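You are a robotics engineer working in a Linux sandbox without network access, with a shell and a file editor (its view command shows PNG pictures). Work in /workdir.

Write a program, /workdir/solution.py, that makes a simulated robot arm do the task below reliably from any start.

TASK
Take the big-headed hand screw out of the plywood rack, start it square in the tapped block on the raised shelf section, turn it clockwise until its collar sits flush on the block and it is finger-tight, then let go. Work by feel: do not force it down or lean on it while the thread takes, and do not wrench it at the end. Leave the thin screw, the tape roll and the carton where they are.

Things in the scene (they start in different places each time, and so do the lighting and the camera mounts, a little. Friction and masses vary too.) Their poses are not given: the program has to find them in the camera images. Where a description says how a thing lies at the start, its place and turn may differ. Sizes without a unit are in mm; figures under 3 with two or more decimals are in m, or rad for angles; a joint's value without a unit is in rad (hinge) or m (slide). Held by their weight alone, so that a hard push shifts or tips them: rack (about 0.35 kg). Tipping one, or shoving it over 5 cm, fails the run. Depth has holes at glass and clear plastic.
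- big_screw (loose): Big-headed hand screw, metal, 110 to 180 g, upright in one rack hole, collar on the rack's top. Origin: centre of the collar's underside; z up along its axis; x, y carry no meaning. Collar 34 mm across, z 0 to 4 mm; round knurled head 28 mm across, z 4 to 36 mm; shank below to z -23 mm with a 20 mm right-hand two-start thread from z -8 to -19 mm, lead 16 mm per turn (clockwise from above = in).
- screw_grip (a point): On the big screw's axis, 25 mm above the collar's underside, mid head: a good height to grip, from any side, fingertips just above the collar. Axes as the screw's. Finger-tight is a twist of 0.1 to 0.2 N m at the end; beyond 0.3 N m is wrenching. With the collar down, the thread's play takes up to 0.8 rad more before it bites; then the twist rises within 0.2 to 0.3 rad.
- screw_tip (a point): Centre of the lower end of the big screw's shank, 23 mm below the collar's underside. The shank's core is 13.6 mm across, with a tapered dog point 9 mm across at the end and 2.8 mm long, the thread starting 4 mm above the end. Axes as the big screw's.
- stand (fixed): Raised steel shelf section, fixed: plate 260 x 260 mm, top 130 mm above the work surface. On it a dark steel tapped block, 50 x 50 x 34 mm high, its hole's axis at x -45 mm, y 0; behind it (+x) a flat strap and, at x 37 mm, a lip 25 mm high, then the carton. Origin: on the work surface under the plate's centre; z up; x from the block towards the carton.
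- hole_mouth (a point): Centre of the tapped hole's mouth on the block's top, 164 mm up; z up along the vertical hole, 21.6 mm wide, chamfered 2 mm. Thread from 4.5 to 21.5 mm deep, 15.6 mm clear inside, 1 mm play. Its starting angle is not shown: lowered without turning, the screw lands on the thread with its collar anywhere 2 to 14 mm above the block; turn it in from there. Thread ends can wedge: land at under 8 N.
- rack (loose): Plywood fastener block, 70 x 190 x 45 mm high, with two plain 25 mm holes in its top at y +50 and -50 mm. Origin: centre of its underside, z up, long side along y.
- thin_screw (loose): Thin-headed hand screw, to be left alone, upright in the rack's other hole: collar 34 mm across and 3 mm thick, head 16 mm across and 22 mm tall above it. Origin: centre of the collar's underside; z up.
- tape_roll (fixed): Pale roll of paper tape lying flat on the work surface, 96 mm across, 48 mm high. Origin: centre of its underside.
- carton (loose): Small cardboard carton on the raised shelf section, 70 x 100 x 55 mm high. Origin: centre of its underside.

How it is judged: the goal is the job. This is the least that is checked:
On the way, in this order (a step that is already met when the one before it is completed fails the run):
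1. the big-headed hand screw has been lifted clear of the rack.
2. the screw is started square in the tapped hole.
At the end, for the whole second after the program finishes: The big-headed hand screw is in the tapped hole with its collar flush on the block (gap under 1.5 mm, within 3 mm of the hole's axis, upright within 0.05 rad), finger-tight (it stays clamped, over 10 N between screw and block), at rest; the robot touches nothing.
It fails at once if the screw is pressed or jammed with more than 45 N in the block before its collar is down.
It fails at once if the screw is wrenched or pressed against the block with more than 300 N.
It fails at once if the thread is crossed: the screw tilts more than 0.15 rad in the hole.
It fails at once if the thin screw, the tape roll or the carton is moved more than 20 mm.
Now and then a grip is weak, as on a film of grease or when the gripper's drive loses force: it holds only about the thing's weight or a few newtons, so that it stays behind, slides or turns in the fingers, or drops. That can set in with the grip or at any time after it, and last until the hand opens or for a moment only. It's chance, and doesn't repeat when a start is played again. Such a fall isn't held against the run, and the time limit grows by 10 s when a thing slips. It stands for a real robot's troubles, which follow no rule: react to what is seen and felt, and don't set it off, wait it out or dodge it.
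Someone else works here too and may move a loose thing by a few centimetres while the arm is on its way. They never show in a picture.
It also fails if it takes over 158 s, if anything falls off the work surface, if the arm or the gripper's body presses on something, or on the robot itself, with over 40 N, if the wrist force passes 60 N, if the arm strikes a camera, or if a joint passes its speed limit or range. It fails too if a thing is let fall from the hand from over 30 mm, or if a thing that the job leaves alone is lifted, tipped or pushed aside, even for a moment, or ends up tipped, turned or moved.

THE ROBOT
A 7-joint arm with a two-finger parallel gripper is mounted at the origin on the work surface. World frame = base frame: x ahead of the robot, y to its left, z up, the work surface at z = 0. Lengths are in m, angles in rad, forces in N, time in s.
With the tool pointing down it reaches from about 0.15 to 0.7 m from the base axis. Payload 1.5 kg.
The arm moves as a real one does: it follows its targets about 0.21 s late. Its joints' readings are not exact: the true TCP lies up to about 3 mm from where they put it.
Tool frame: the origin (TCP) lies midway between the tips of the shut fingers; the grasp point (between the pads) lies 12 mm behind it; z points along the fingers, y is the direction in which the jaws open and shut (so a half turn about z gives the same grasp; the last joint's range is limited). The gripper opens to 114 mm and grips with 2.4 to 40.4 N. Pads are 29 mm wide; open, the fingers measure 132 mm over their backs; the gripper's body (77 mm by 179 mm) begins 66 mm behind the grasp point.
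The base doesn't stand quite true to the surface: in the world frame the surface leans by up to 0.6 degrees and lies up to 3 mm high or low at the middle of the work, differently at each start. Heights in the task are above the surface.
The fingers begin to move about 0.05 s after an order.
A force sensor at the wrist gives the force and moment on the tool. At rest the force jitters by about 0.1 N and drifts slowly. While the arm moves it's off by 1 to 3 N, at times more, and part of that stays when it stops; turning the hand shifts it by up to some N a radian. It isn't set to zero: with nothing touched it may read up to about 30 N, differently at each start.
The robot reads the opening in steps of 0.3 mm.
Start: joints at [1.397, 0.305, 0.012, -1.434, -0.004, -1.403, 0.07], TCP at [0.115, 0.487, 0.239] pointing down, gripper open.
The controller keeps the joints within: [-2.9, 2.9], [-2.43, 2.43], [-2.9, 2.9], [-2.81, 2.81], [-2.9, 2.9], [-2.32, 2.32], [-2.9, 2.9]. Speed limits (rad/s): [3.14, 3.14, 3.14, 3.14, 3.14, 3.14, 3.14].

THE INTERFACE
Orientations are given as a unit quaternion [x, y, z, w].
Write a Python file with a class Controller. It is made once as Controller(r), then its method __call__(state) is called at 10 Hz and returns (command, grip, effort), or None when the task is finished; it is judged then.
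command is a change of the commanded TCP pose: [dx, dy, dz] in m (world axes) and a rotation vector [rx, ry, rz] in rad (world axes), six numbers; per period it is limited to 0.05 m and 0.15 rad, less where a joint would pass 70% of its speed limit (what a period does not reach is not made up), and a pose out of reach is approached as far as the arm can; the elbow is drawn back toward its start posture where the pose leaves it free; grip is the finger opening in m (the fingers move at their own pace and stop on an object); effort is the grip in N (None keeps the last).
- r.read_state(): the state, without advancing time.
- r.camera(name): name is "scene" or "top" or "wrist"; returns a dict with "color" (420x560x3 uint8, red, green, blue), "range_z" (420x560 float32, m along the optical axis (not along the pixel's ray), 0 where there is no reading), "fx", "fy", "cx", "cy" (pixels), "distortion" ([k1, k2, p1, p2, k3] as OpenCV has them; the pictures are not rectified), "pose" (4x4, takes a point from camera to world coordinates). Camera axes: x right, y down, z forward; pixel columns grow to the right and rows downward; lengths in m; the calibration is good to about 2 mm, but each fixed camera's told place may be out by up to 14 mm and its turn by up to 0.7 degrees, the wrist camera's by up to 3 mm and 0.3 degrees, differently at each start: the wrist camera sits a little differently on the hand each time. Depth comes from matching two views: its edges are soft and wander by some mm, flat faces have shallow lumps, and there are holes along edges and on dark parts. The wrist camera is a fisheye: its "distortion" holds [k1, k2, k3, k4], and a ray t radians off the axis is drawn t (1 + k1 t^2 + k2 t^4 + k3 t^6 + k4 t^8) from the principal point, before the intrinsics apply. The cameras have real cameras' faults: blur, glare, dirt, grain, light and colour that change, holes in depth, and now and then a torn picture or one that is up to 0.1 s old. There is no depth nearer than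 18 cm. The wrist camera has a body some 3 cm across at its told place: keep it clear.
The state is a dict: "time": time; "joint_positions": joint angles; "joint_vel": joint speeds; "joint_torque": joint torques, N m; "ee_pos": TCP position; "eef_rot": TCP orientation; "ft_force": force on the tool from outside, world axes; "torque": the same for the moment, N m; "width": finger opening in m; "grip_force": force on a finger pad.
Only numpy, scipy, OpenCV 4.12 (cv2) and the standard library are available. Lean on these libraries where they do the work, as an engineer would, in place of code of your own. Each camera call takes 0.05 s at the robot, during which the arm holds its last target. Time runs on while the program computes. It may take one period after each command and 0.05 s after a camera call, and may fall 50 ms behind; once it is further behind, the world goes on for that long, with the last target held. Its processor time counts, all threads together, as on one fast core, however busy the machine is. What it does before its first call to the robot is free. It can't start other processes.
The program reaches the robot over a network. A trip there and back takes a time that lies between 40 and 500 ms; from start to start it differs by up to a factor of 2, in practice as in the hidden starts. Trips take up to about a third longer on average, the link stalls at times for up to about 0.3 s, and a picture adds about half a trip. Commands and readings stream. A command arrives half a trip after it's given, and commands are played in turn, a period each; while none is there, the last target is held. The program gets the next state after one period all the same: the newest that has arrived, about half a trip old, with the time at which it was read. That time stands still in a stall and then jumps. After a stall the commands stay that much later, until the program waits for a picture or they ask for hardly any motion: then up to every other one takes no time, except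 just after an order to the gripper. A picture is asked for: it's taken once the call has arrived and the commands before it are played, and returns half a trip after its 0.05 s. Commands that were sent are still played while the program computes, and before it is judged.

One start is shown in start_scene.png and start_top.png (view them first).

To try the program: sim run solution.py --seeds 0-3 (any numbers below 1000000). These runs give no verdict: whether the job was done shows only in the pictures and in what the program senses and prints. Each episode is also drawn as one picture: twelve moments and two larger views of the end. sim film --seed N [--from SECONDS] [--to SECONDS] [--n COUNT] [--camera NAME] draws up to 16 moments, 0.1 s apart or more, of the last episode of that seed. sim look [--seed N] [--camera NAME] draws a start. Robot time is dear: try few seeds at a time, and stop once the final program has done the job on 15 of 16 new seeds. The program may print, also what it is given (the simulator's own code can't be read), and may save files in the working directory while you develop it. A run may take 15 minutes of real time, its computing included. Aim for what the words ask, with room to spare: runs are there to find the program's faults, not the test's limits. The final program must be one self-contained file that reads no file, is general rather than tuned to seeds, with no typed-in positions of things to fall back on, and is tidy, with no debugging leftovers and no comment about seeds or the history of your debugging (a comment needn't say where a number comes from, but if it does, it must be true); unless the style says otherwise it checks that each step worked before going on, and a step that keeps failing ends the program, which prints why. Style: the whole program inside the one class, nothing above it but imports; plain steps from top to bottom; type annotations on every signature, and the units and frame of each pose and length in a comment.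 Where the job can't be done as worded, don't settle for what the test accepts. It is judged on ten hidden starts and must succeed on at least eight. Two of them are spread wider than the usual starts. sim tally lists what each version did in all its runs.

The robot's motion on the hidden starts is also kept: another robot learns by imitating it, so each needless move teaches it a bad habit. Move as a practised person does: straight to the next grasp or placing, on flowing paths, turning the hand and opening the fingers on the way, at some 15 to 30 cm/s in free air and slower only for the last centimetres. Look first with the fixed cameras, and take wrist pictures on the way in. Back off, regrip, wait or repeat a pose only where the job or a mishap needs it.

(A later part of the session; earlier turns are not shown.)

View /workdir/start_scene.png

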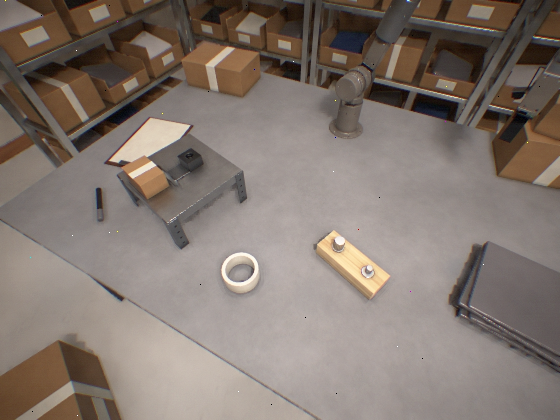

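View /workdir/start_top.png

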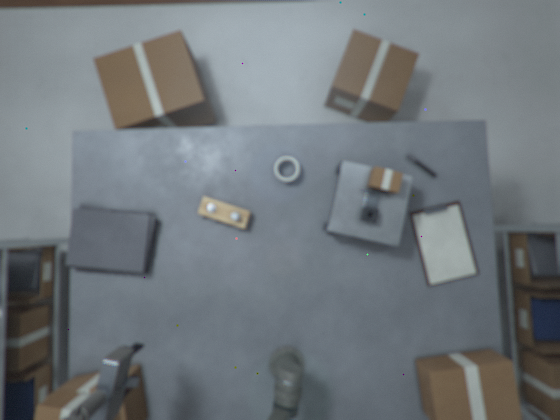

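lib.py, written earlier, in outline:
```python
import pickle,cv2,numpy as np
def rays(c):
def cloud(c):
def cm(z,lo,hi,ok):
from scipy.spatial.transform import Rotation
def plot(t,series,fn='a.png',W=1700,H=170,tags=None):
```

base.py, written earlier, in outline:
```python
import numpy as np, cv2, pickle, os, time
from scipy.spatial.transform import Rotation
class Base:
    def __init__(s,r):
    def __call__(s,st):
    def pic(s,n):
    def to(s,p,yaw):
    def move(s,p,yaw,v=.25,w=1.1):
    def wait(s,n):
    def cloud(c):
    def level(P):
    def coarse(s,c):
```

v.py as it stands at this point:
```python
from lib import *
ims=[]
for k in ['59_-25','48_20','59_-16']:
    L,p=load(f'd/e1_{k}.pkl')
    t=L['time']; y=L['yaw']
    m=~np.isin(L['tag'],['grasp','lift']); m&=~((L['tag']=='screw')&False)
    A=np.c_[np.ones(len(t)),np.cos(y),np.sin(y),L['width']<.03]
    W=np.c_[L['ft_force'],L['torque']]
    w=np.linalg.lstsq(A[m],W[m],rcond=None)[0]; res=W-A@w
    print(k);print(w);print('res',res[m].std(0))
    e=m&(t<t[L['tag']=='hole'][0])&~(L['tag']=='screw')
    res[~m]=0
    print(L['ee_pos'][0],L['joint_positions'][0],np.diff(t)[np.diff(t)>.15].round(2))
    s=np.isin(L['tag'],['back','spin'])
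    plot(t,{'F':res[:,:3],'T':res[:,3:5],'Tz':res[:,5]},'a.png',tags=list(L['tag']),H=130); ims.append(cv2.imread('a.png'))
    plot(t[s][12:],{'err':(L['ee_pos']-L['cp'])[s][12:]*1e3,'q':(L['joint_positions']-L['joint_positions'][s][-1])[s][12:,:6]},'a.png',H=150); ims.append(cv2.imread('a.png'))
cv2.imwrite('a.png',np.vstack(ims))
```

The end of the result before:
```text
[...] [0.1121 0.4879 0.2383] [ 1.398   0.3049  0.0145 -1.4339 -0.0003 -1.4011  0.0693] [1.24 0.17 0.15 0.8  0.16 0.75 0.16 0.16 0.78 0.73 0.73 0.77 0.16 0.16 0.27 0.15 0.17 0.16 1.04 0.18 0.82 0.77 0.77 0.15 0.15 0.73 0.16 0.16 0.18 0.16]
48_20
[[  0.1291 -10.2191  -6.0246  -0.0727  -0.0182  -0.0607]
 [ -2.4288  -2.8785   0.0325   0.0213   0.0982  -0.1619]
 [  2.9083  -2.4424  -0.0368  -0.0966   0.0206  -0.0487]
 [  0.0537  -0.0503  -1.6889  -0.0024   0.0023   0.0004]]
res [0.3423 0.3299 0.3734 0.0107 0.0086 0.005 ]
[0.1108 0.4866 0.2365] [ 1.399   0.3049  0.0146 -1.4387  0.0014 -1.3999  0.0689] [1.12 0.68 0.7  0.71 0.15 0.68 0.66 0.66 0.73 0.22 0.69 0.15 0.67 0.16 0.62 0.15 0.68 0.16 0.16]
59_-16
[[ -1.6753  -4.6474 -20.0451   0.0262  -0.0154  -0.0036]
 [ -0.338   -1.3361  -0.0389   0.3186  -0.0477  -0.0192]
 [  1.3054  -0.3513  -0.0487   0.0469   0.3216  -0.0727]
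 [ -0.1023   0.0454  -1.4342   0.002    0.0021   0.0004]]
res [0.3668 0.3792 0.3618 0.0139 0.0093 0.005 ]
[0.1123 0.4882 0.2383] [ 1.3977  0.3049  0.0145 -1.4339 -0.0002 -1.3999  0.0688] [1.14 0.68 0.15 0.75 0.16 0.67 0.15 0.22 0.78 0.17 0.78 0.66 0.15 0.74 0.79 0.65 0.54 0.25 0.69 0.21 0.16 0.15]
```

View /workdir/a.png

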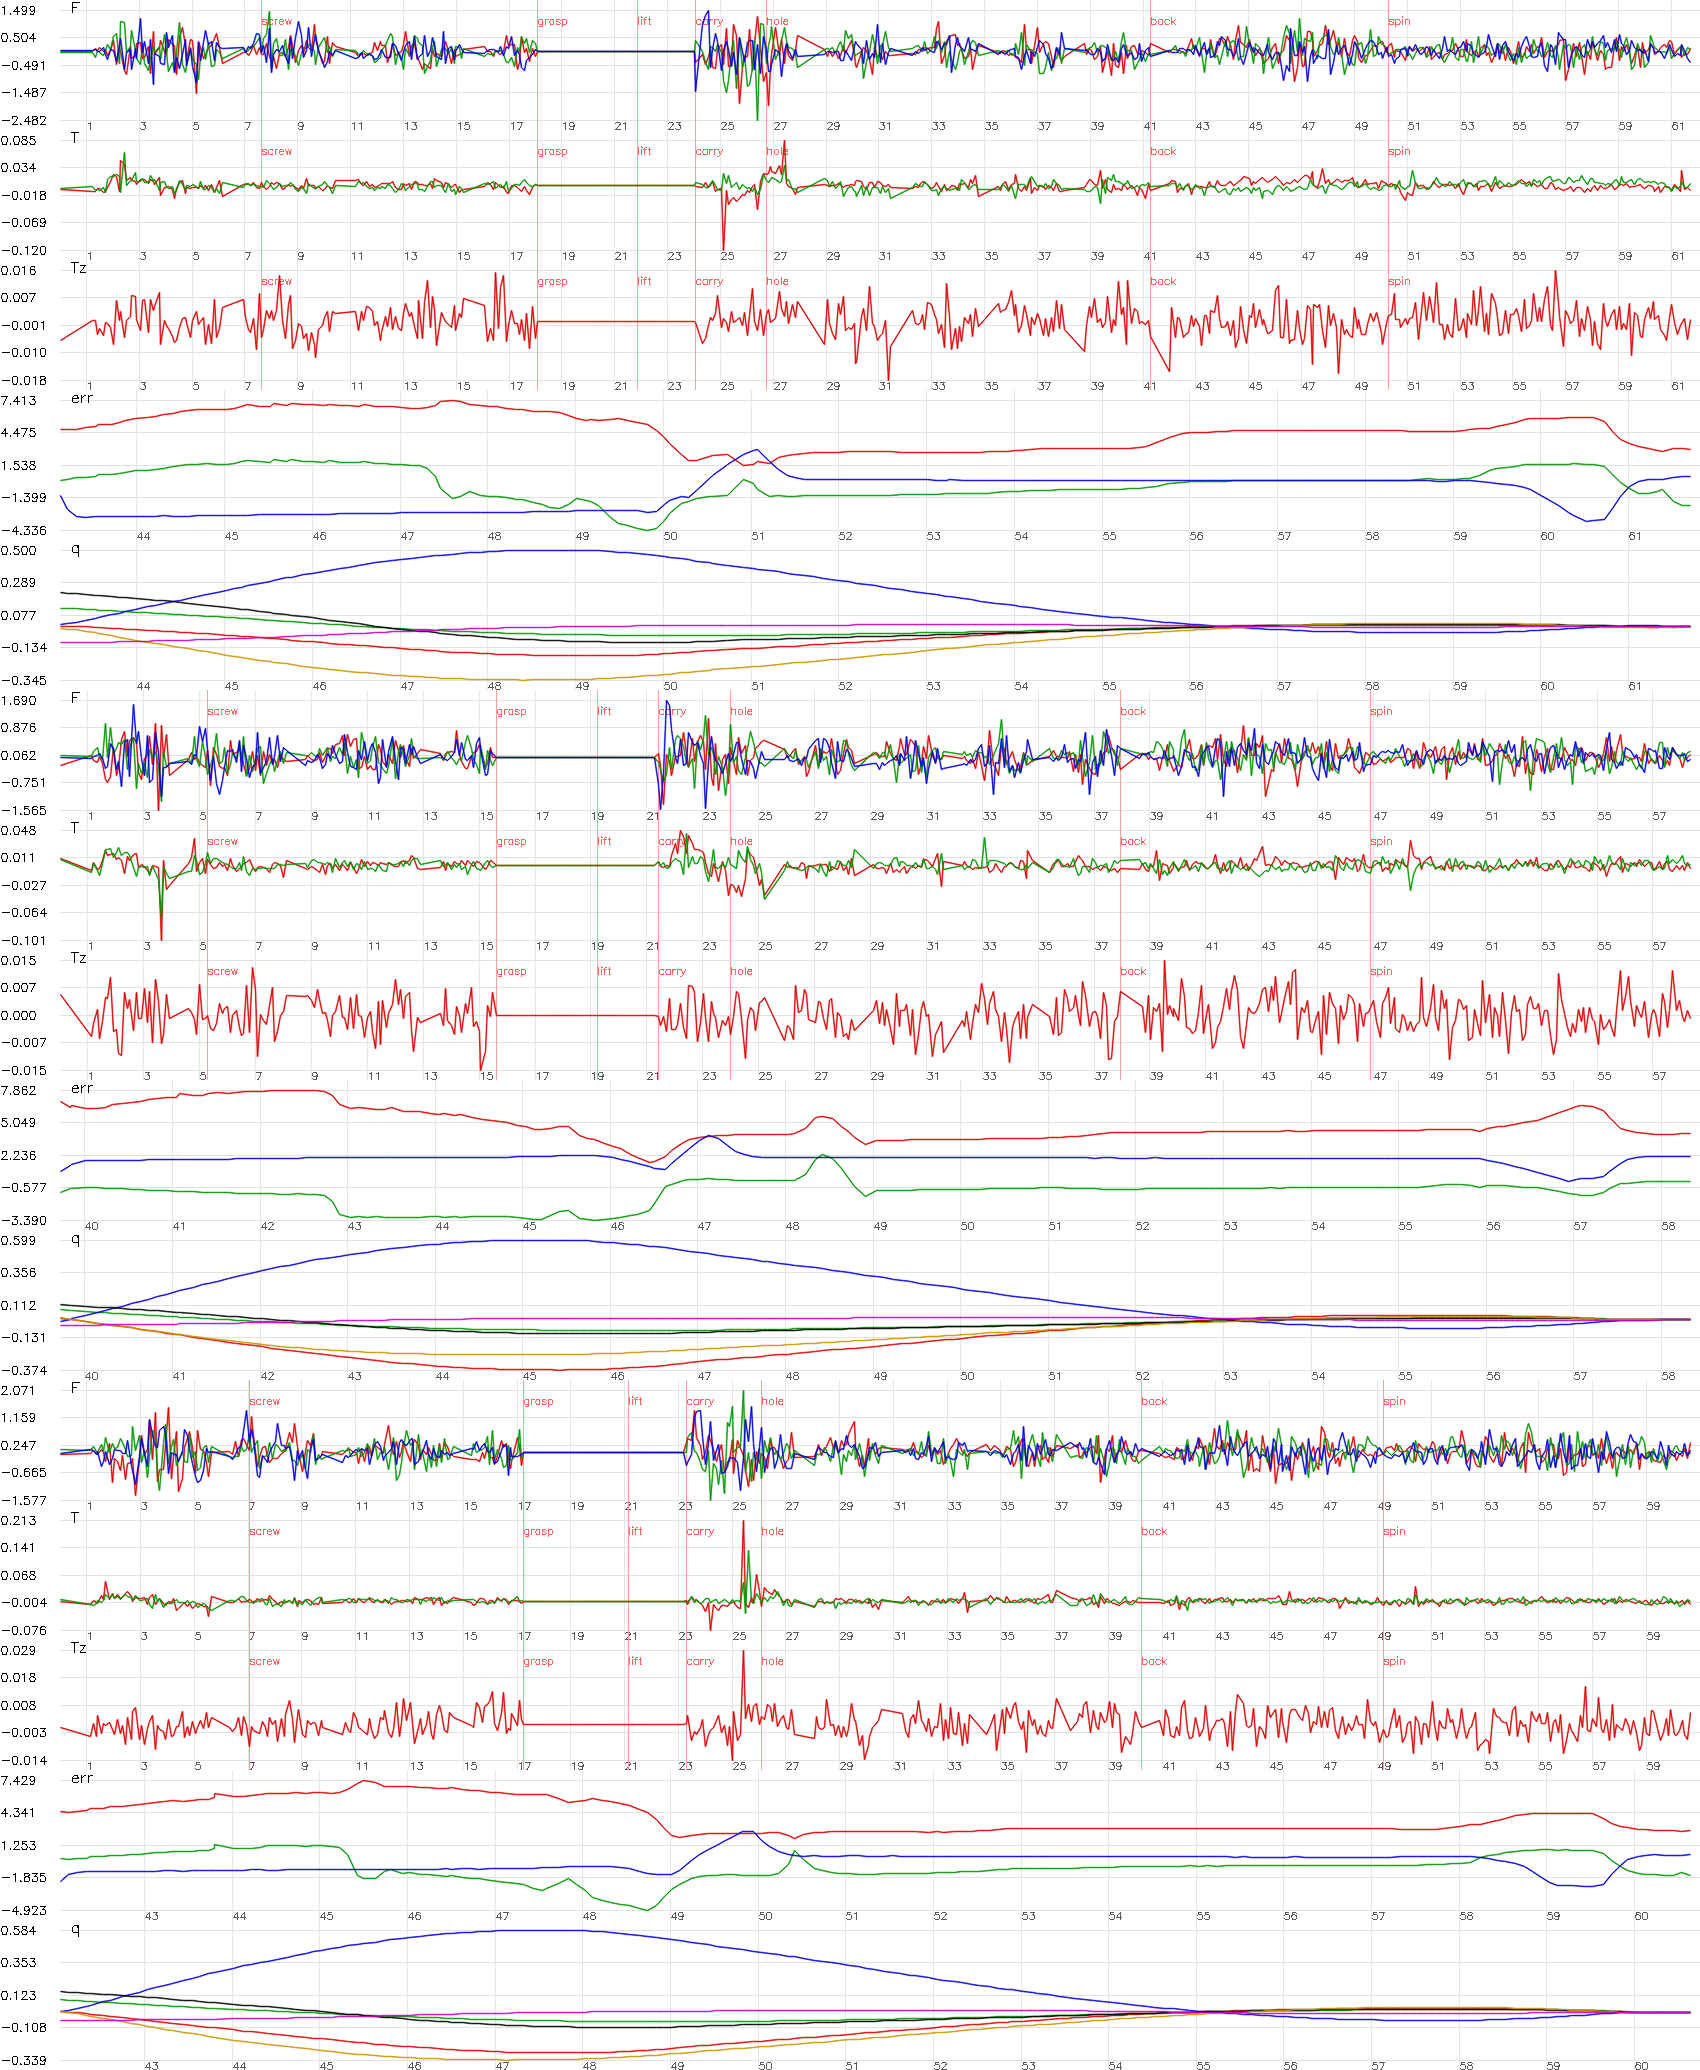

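```bash
cd /workdir; cat > fit.py <<'E'
from lib import *; from base import Base
from scipy.optimize import least_squares
from scipy.special import expit
import time
def sd_disc(q,p): return np.linalg.norm(q-p[:2],axis=1)-.014
def sd_block(q,p):
    c,s=np.cos(p[2]),np.sin(p[2]); d=(q-p[:2])@np.array([[c,-s],[s,c]])
    return np.maximum(abs(d).max(1)-.025,.0122-np.linalg.norm(d,axis=1))
def fit(P,eye,z,sd,p0,R,band=.003,low=.005):
    X=eye[:2]+(P[:,:2]-eye[:2])*((z-eye[2])/(P[:,2]-eye[2]))[:,None]
    near=np.linalg.norm(X-p0[:2],axis=1)<R
    top=P[near&(abs(P[:,2]-z)<band),:2]; free=X[near&(P[:,2]<z-low)]
    def res(p): return np.r_[expit(sd(top,p)/.0006),expit(-sd(free,p)/.0006)]
    p=np.array(p0,float)
    o=least_squares(res,p,x_scale=[.001,.001,.03][:len(p)],max_nfev=25)
    return o.x,(o.fun>.5).sum(),len(top)
def block(c,g):
    P=Base.cloud(c); eye=c['pose'][:3,3]
    n=P[np.linalg.norm(P[:,:2]-g,axis=1)<.06]; q=n[(abs(n[:,2]-.164)<.012)]; z=np.median(q[:,2]); q=q[abs(q[:,2]-z)<.003]
    (cx,cy),_,a=cv2.minAreaRect(q[:,:2].astype(np.float32))
    p,b,n=fit(P,eye,z,sd_block,np.array([cx,cy,np.radians(a)]),.045)
    return np.r_[p[:2],z],p[2]%(np.pi/2),b,n
def head(c,g):
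    P=Base.cloud(c); eye=c['pose'][:3,3]
    n=P[np.linalg.norm(P[:,:2]-g,axis=1)<.04]; q=n[(abs(n[:,2]-.081)<.010)]; z=np.median(q[:,2]); q=q[abs(q[:,2]-z)<.003]
    p,b,n=fit(P,eye,z,sd_disc,q[:,:2].mean(0),.025)
    return np.r_[p[:2],z],0,b,n
if __name__=='__main__':
  for k in ['59_-25','48_20','59_-16']:
    L,p=load(f'd/e1_{k}.pkl'); a=Base.coarse(p[0]);b=Base.coarse(p[1])
    for tag,f,g in [('screw',head,L['cp'][L['tag']=='grasp'][-1][:2]),('hole',block,(a['hole']+b['hole'])/2)]:
        A=[];B=[]
        for c in p:
            if c['tag']==tag:
                t=time.time();o=f(c,g); R=Rotation.from_quat(c['st']['eef_rot']).as_matrix()
                print(k,tag,o[0]*1e3,np.round(o[1:],3),round(time.time()-t,3))
                A.append(np.c_[np.eye(2),R[:2,:2]]);B.append(o[0][:2])
        A=np.vstack(A);B=np.hstack(B);w=np.linalg.lstsq(A,B,rcond=None)[0]; print('   mount',w[2:]*1e3,'res',(B-A@w)*1e3)
E
python3 fit.py
cat > v.py <<'E'
from lib import *
rows=[]
for k in ['59_-25','48_20','59_-16']:
    L,p=load(f'd/e1_{k}.pkl'); r=[]
    for i in (5,8):
        c=p[i]; a=c['color'][200:300,210:350,::-1]; a=np.clip((a/255.)**.6*255,0,255).astype(np.uint8); a=cv2.resize(a,None,fx=6,fy=6,interpolation=cv2.INTER_CUBIC)
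        m=cv2.resize((c['range_z'][200:300,210:350]==0).astype(np.uint8),None,fx=6,fy=6,interpolation=0)
        cs,_=cv2.findContours(m,cv2.RETR_LIST,cv2.CHAIN_APPROX_NONE); cv2.drawContours(a,cs,-1,(0,255,0),1); r.append(a)
    rows.append(np.hstack(r))
cv2.imwrite('a.png',np.vstack(rows))
E
python3 v.py
```

View /workdir/a.png

```text
59_-25 screw [ 594.488  -252.0824   80.3077] [  0  10 368] 0.015
59_-25 screw [ 597.1849 -253.7385   80.3254] [  0   8 354] 0.014
59_-25 screw [ 596.0249 -253.9877   80.1715] [  0   5 201] 0.014
   mount [-1.6305 -0.1588] res [-0.0983  0.0654 -0.1321 -0.1033  0.2305  0.038 ]
59_-25 hole [631.2687 244.937  165.584 ] [   1.243   82.    1181.   ] 0.018
59_-25 hole [629.1094 242.9385 165.933 ] [   1.239   79.    1170.   ] 0.018
59_-25 hole [626.5818 245.3373 165.9488] [   1.241   83.    1183.   ] 0.022
59_-25 hole [627.8246 248.3219 165.8236] [   1.255   85.    1179.   ] 0.022
59_-25 hole [630.73   247.2555 165.6184] [   1.232   65.    1177.   ] 0.025
   mount [-2.5305 -0.4214] res [-0.0987 -0.2881  0.1797 -0.2028  0.2468  0.1498 -0.0857  0.2285 -0.2421  0.1125]
48_20 screw [482.4323 198.32    79.1129] [  0   2 363] 0.014
48_20 screw [486.0998 193.0304  79.1166] [  0   7 363] 0.016
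48_20 screw [482.861  193.8051  79.0617] [  0   8 314] 0.013
   mount [-2.0426 -2.6978] res [-0.0034 -0.0286  0.0371 -0.0174 -0.0337  0.0461]
48_20 hole [ 478.228  -314.7068  162.2361] [  0.321  64.    987.   ] 0.019
48_20 hole [ 475.6349 -311.026   162.3559] [  0.324  61.    964.   ] 0.02
48_20 hole [ 479.1897 -307.4966  162.4928] [   0.329   54.    1097.   ] 0.022
48_20 hole [ 483.1636 -309.8798  162.4524] [   0.313   55.    1131.   ] 0.022
48_20 hole [ 481.0217 -314.3398  162.167 ] [  0.323  51.    939.   ] 0.021
   mount [-2.3345 -2.9289] res [-0.1091 -0.0069 -0.0378 -0.1769  0.1588 -0.1118  0.1471  0.2244 -0.159   0.0712]
59_-16 screw [ 590.2823 -161.8051   76.7942] [  0   7 351] 0.014
59_-16 screw [ 593.5856 -164.6144   76.6417] [  0   5 352] 0.014
59_-16 screw [ 591.2861 -164.6946   76.8027] [  0   9 346] 0.012
   mount [-2.275  -0.2491] res [ 0.0191 -0.0252  0.0424  0.0145 -0.0615  0.0107]
59_-16 hole [581.3607 243.3841 162.42  ] [   1.295   72.    1144.   ] 0.019
59_-16 hole [579.4578 240.9504 162.6123] [   1.289   78.    1136.   ] 0.018
59_-16 hole [575.9955 242.7568 162.774 ] [   1.294   64.    1122.   ] 0.02
59_-16 hole [577.1116 246.6256 162.6076] [   1.286   71.    1152.   ] 0.019
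59_-16 hole [580.6016 245.8137 162.363 ] [   1.281   85.    1163.   ] 0.02
   mount [-2.9075 -0.1225] res [-0.1767 -0.3321  0.2848  0.0089  0.0911 -0.0198 -0.0448  0.3151 -0.1544  0.028 ]
```

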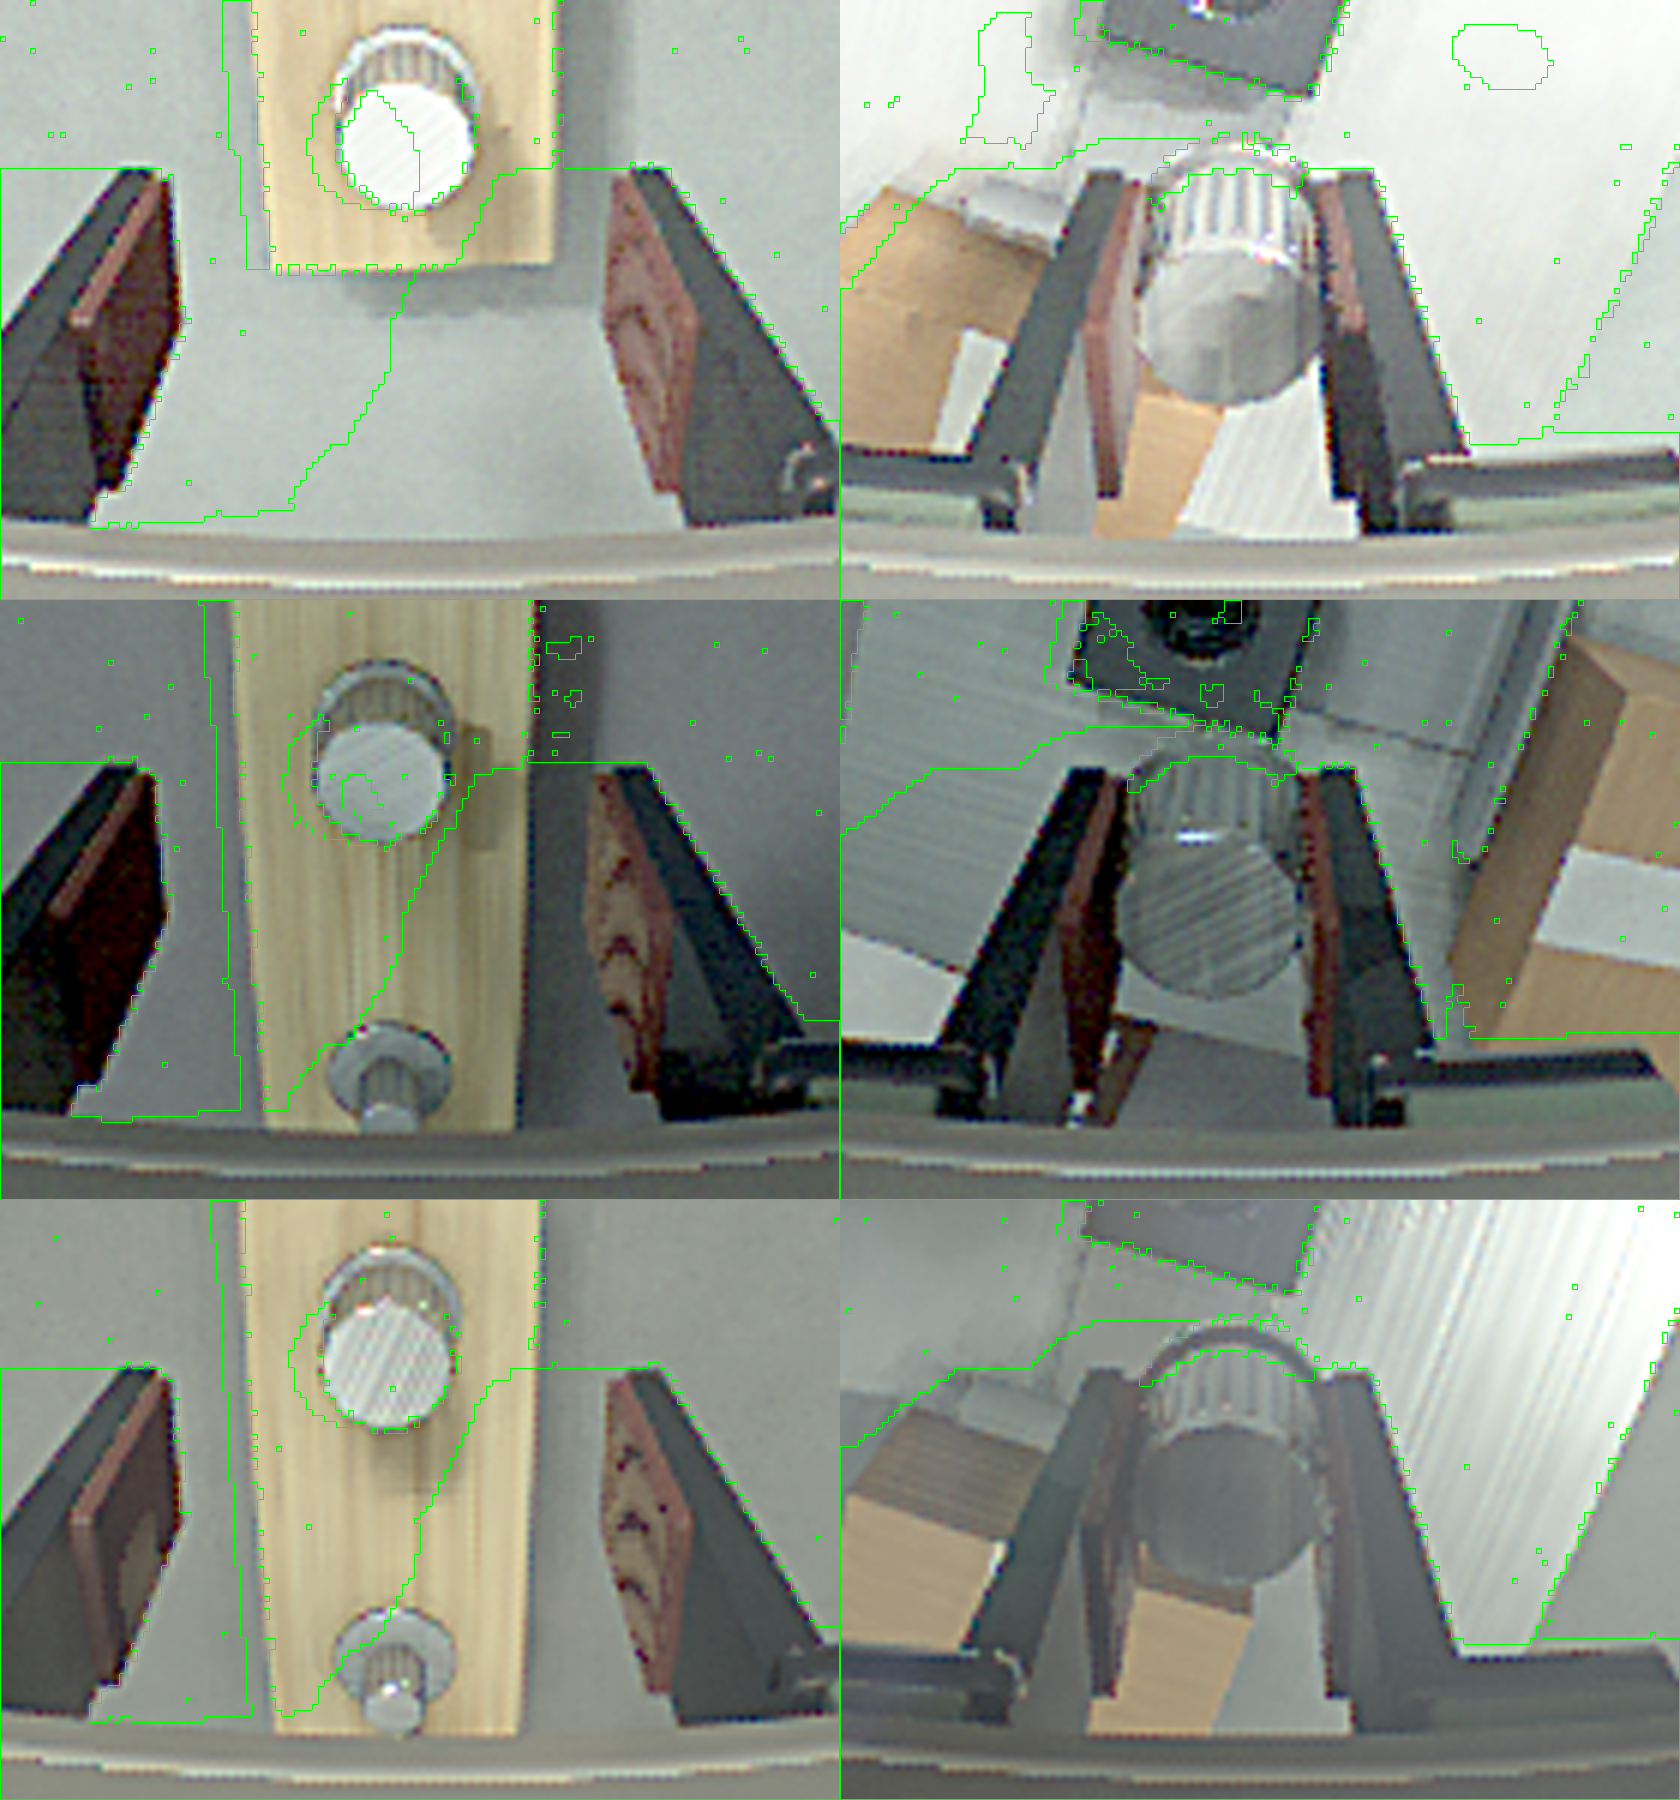

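```bash
cd /workdir; cat > v.py <<'E'
from fit import *
for k in ['59_-25','48_20','59_-16']:
    L,p=load(f'd/e1_{k}.pkl')
    for c in p[2:]:
        R=Rotation.from_quat(c['st']['eef_rot']).as_matrix(); t=c['st']['ee_pos']; w=c['st']['width']
        P=(Base.cloud(c)-t)@R; eye=(c['pose'][:3,3]-t)@R
        f=P[P[:,2]>.03]; X=eye[:2]+(f[:,:2]-eye[:2])*((0-eye[2])/(f[:,2]-eye[2]))[:,None]
        out=[]
        if len(X):
          for s in(-1,1):
            m=X[(abs(X[:,1]-s*(w/2+.002))<.002)&(abs(X[:,0])<.03)]; out.append(np.sort(m[:,0])[1] if len(m)>1 else 0)
          fr=np.mean(out)
          for s,e in((-1,-w/2),(1,w/2+.009)):
            v=[]
            for x in np.arange(-.003,-.012,-.002)+fr:
              m=X[(abs(X[:,0]-x)<.001)&(X[:,1]>e-.006)&(X[:,1]<e+.01)]; v.append(m[:,1].min()-e if len(m) else np.nan)
            out+=v
        s=''
        if c['tag']=='hole':
            q=P[(np.hypot(P[:,0],P[:,1])<.026)&(P[:,2]<.035)]; z=np.median(q[:,2])
            pp,b,n=fit(P*[1,1,-1],eye*[1,1,-1],-z,lambda q,p:np.linalg.norm(q-p[:2],axis=1)-.017,np.zeros(2),.03,low=.02)
            s=f'collar {pp*1e3} z {z*1e3:.1f} {b} {n} {np.percentile(q[:,2],[10,30,70,90])*1e3}'
        print(k,c['tag'],(eye*1e3).round(1),round(w,4),(np.array(out)*1e3).round(1),s)
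E
python3 v.py
```

```text
59_-25 go [  72.8    3.9 -162.7] 0.0701 [-29.8  10.2  -0.5   0.3   0.1  -1.1  -1.2   nan   nan   nan   nan   nan] 
59_-25 screw [  75.4    5.1 -161.4] 0.0701 [-29.9  13.7   1.1   2.    0.8   0.6  -0.6   nan   nan   nan   nan   nan] 
59_-25 screw [  74.9    4.9 -162.1] 0.0701 [-29.7  12.9   0.7   0.6   0.3   0.2   0.    nan   nan   nan   nan   nan] 
59_-25 screw [  75.     4.9 -162. ] 0.0701 [-29.8  12.9   0.7   1.6   0.3   0.2  -1.1   nan   nan   nan   nan   nan] 
59_-25 grasp [  74.2    5.  -162.1] 0.0701 [ 0.  12.2  nan  nan  nan  nan  nan  6.   7.2  8.4  9.7  nan] 
59_-25 grasp [  74.8    4.5 -162. ] 0.0276 [0.  0.  nan nan nan nan nan 7.  7.1 7.2 7.3 7.4] 
59_-25 hole [  74.8    5.  -162. ] 0.0276 [17.8 12.9  nan  nan  nan  nan  nan -5.1  0.6  1.6  2.6  2.7] collar [-3.6217 -0.2848] z 11.3 0 114 [ 9.7487 10.6223 11.847  14.8598]
59_-25 hole [  75.3    5.  -161.9] 0.0276 [18.4 13.5  nan  nan  nan  nan  nan -4.2  1.5  1.6  2.6  3.6] collar [-3.1172 -0.6515] z 11.4 0 109 [ 9.4341 10.7905 11.9258 15.3612]
59_-25 hole [  74.8    4.5 -161.9] 0.0276 [17.8 13.   nan  nan  nan  nan  nan -5.6  0.1  1.1  2.1  3.2] collar [-3.3582 -0.671 ] z 11.3 0 119 [ 9.3124 10.678  11.8904 13.4869]
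59_-25 hole [  74.5    5.7 -162.7] 0.0276 [17.3 12.4  nan  nan  nan  nan  nan -5.4  1.3  2.3  4.3  3.4] collar [-3.6964  0.1775] z 10.6 0 118 [ 8.6938  9.9829 11.1365 12.0553]
59_-25 hole [  74.8    5.  -162. ] 0.0276 [17.8 13.   nan  nan  nan  nan  nan -6.   1.6  1.7  2.7  2.8] collar [-3.6339 -0.2195] z 11.3 0 116 [ 8.7838 10.6942 11.8616 12.9639]
48_20 go [  74.4    4.8 -162.3] 0.0701 [-28.9  13.3  -1.   -1.3  -1.5  -1.7  -2.9   nan   nan   nan   nan   nan] 
48_20 screw [  74.6    4.9 -160.6] 0.0701 [-29.9  13.5  -0.8   0.1  -1.2  -2.4  -2.5   nan   nan   nan   nan   nan] 
48_20 screw [  74.9    4.8 -162.6] 0.0701 [-29.   13.5  -1.3  -1.5  -1.6  -1.8  -3.1   nan   nan   nan   nan   nan] 
48_20 screw [  74.7    4.8 -162. ] 0.0701 [-29.9  13.7  -0.4  -0.5  -1.7  -3.   -3.1   nan   nan   nan   nan   nan] 
48_20 grasp [  74.8    5.  -162.1] 0.0701 [ 0.  13.8  nan  nan  nan  nan  nan  3.   4.2  5.4  6.7  7.8] 
48_20 grasp [  74.7    5.  -161.9] 0.0276 [0.  0.  nan nan nan nan nan 7.9 6.1 6.2 6.2 6.3] 
48_20 hole [  75.2    4.8 -162.2] 0.0276 [20.3 13.5  nan  nan  nan  nan  nan -5.3 -2.5 -1.5 -1.4 -0.4] collar [-0.8412 -3.0113] z 10.5 0 116 [ 9.5115 10.0811 11.0678 12.434 ]
48_20 hole [  74.9    5.  -161.9] 0.0276 [19.9 13.1  nan  nan  nan  nan  nan -5.1 -2.3 -1.3 -1.2 -0.2] collar [-1.1874 -3.0915] z 10.8 1 123 [ 9.8479 10.5273 11.2215 13.0028]
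48_20 hole [  74.7    4.9 -161.9] 0.0276 [19.8 13.   nan  nan  nan  nan  nan -5.3 -2.4 -1.4 -1.3  0.6] collar [-1.5825 -3.2094] z 10.6 1 119 [ 9.7255 10.2182 11.0833 12.1161]
48_20 hole [  74.8    6.1 -162.5] 0.0276 [19.6 12.7  nan  nan  nan  nan  nan -5.7 -0.9  0.1  1.1  1.1] collar [-1.4893 -1.9027] z 10.1 0 115 [ 9.1706  9.5858 10.6622 12.31  ]
48_20 hole [  74.9    5.1 -162. ] 0.0276 [19.9 13.1  nan  nan  nan  nan  nan -6.  -2.2 -1.2 -1.1 -0.1] collar [-1.244 -3.229] z 10.6 0 103 [ 9.6794 10.3112 11.1158 12.6433]
59_-16 go [  73.2    4.4 -162.7] 0.0701 [-29.3  10.9   0.2   0.1   1.9   0.7  -0.5   nan   nan   nan   nan   nan] 
59_-16 screw [  75.2    4.8 -161.3] 0.0701 [-29.1  13.4   2.    1.8   0.5   0.4  -0.7   nan   nan   nan   nan   nan] 
59_-16 screw [  74.8    4.6 -162.9] 0.0701 [-29.5  12.1   1.3   0.2   1.1  -0.2  -1.4   nan   nan   nan   nan   nan] 
59_-16 screw [  75.     4.7 -162.1] 0.0701 [-29.8  12.9   0.6   0.5   1.2   0.1  -1.2   nan   nan   nan   nan   nan] 
59_-16 grasp [  74.8    5.  -162.2] 0.0701 [ 0.  12.7  nan  nan  nan  nan  nan  5.1  6.4  8.5  8.8  nan] 
59_-16 grasp [  74.7    5.  -162. ] 0.0276 [0.  0.  nan nan nan nan nan 7.9 8.  8.1 8.3 9.3] 
59_-16 hole [  74.3    3.8 -162. ] 0.0276 [20.2 12.3  nan  nan  nan  nan  nan -6.  -2.2 -0.2 -1.1 -0.1] collar [-1.0044 -1.7274] z 11.2 0 125 [ 9.964  10.7491 11.8274 13.5648]
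59_-16 hole [  74.9    5.  -162. ] 0.0276 [20.9 13.1  nan  nan  nan  nan  nan -5.2 -0.4  0.6  1.6  1.6] collar [-0.2083  0.0353] z 11.4 0 127 [10.0727 10.837  11.7504 12.7683]
59_-16 hole [  74.7    4.6 -161.9] 0.0276 [20.7 13.   nan  nan  nan  nan  nan -5.5 -0.8  0.3  2.2  1.3] collar [-0.2735 -0.4885] z 11.3 0 124 [10.0596 10.7706 11.7124 12.7448]
59_-16 hole [  74.6    6.  -162.7] 0.0276 [23.2 12.5  nan  nan  nan  nan  nan -6.  -6.   1.6  1.7  2.7] collar [-0.2789  0.6265] z 10.6 0 129 [ 9.4049 10.1392 11.0662 12.9077]
59_-16 hole [  74.8    5.  -162. ] 0.0276 [20.8 13.   nan  nan  nan  nan  nan -5.1 -0.4  0.7  2.6  1.7] collar [-0.35   -0.3618] z 11.4 0 124 [ 9.861  10.9494 11.8676 13.1626]
```

```bash
cd /workdir; cat > v.py <<'E'
from fit import *
ims=[]
for i in (3,1,0,2):
    d=pickle.load(open(f'd/cap{i}.pkl','rb')); c=d['wrist']; st=d['st']
    R=Rotation.from_quat(st['eef_rot']).as_matrix(); t=st['ee_pos']; w=st['width']
    P=(Base.cloud(c)-t)@R; eye=(c['pose'][:3,3]-t)@R
    f=P[P[:,2]>.03]; X=eye[:2]+(f[:,:2]-eye[:2])*((0-eye[2])/(f[:,2]-eye[2]))[:,None]
    im=np.full((450,1700,3),255,np.uint8)
    for x,y in X[(abs(X[:,0])<.03)&(abs(X[:,1])<.1)]: cv2.circle(im,(int(850+y*1e4),int(200-x*1e4)),2,(0,0,0),-1)
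    for s in(-1,1): cv2.rectangle(im,(int(850+s*w/2*1e4),55),(int(850+s*(w/2+.009)*1e4),345),(0,0,255))
    ims.append(im)
cv2.imwrite('a.png',np.vstack(ims))
E
python3 v.py
```

View /workdir/a.png

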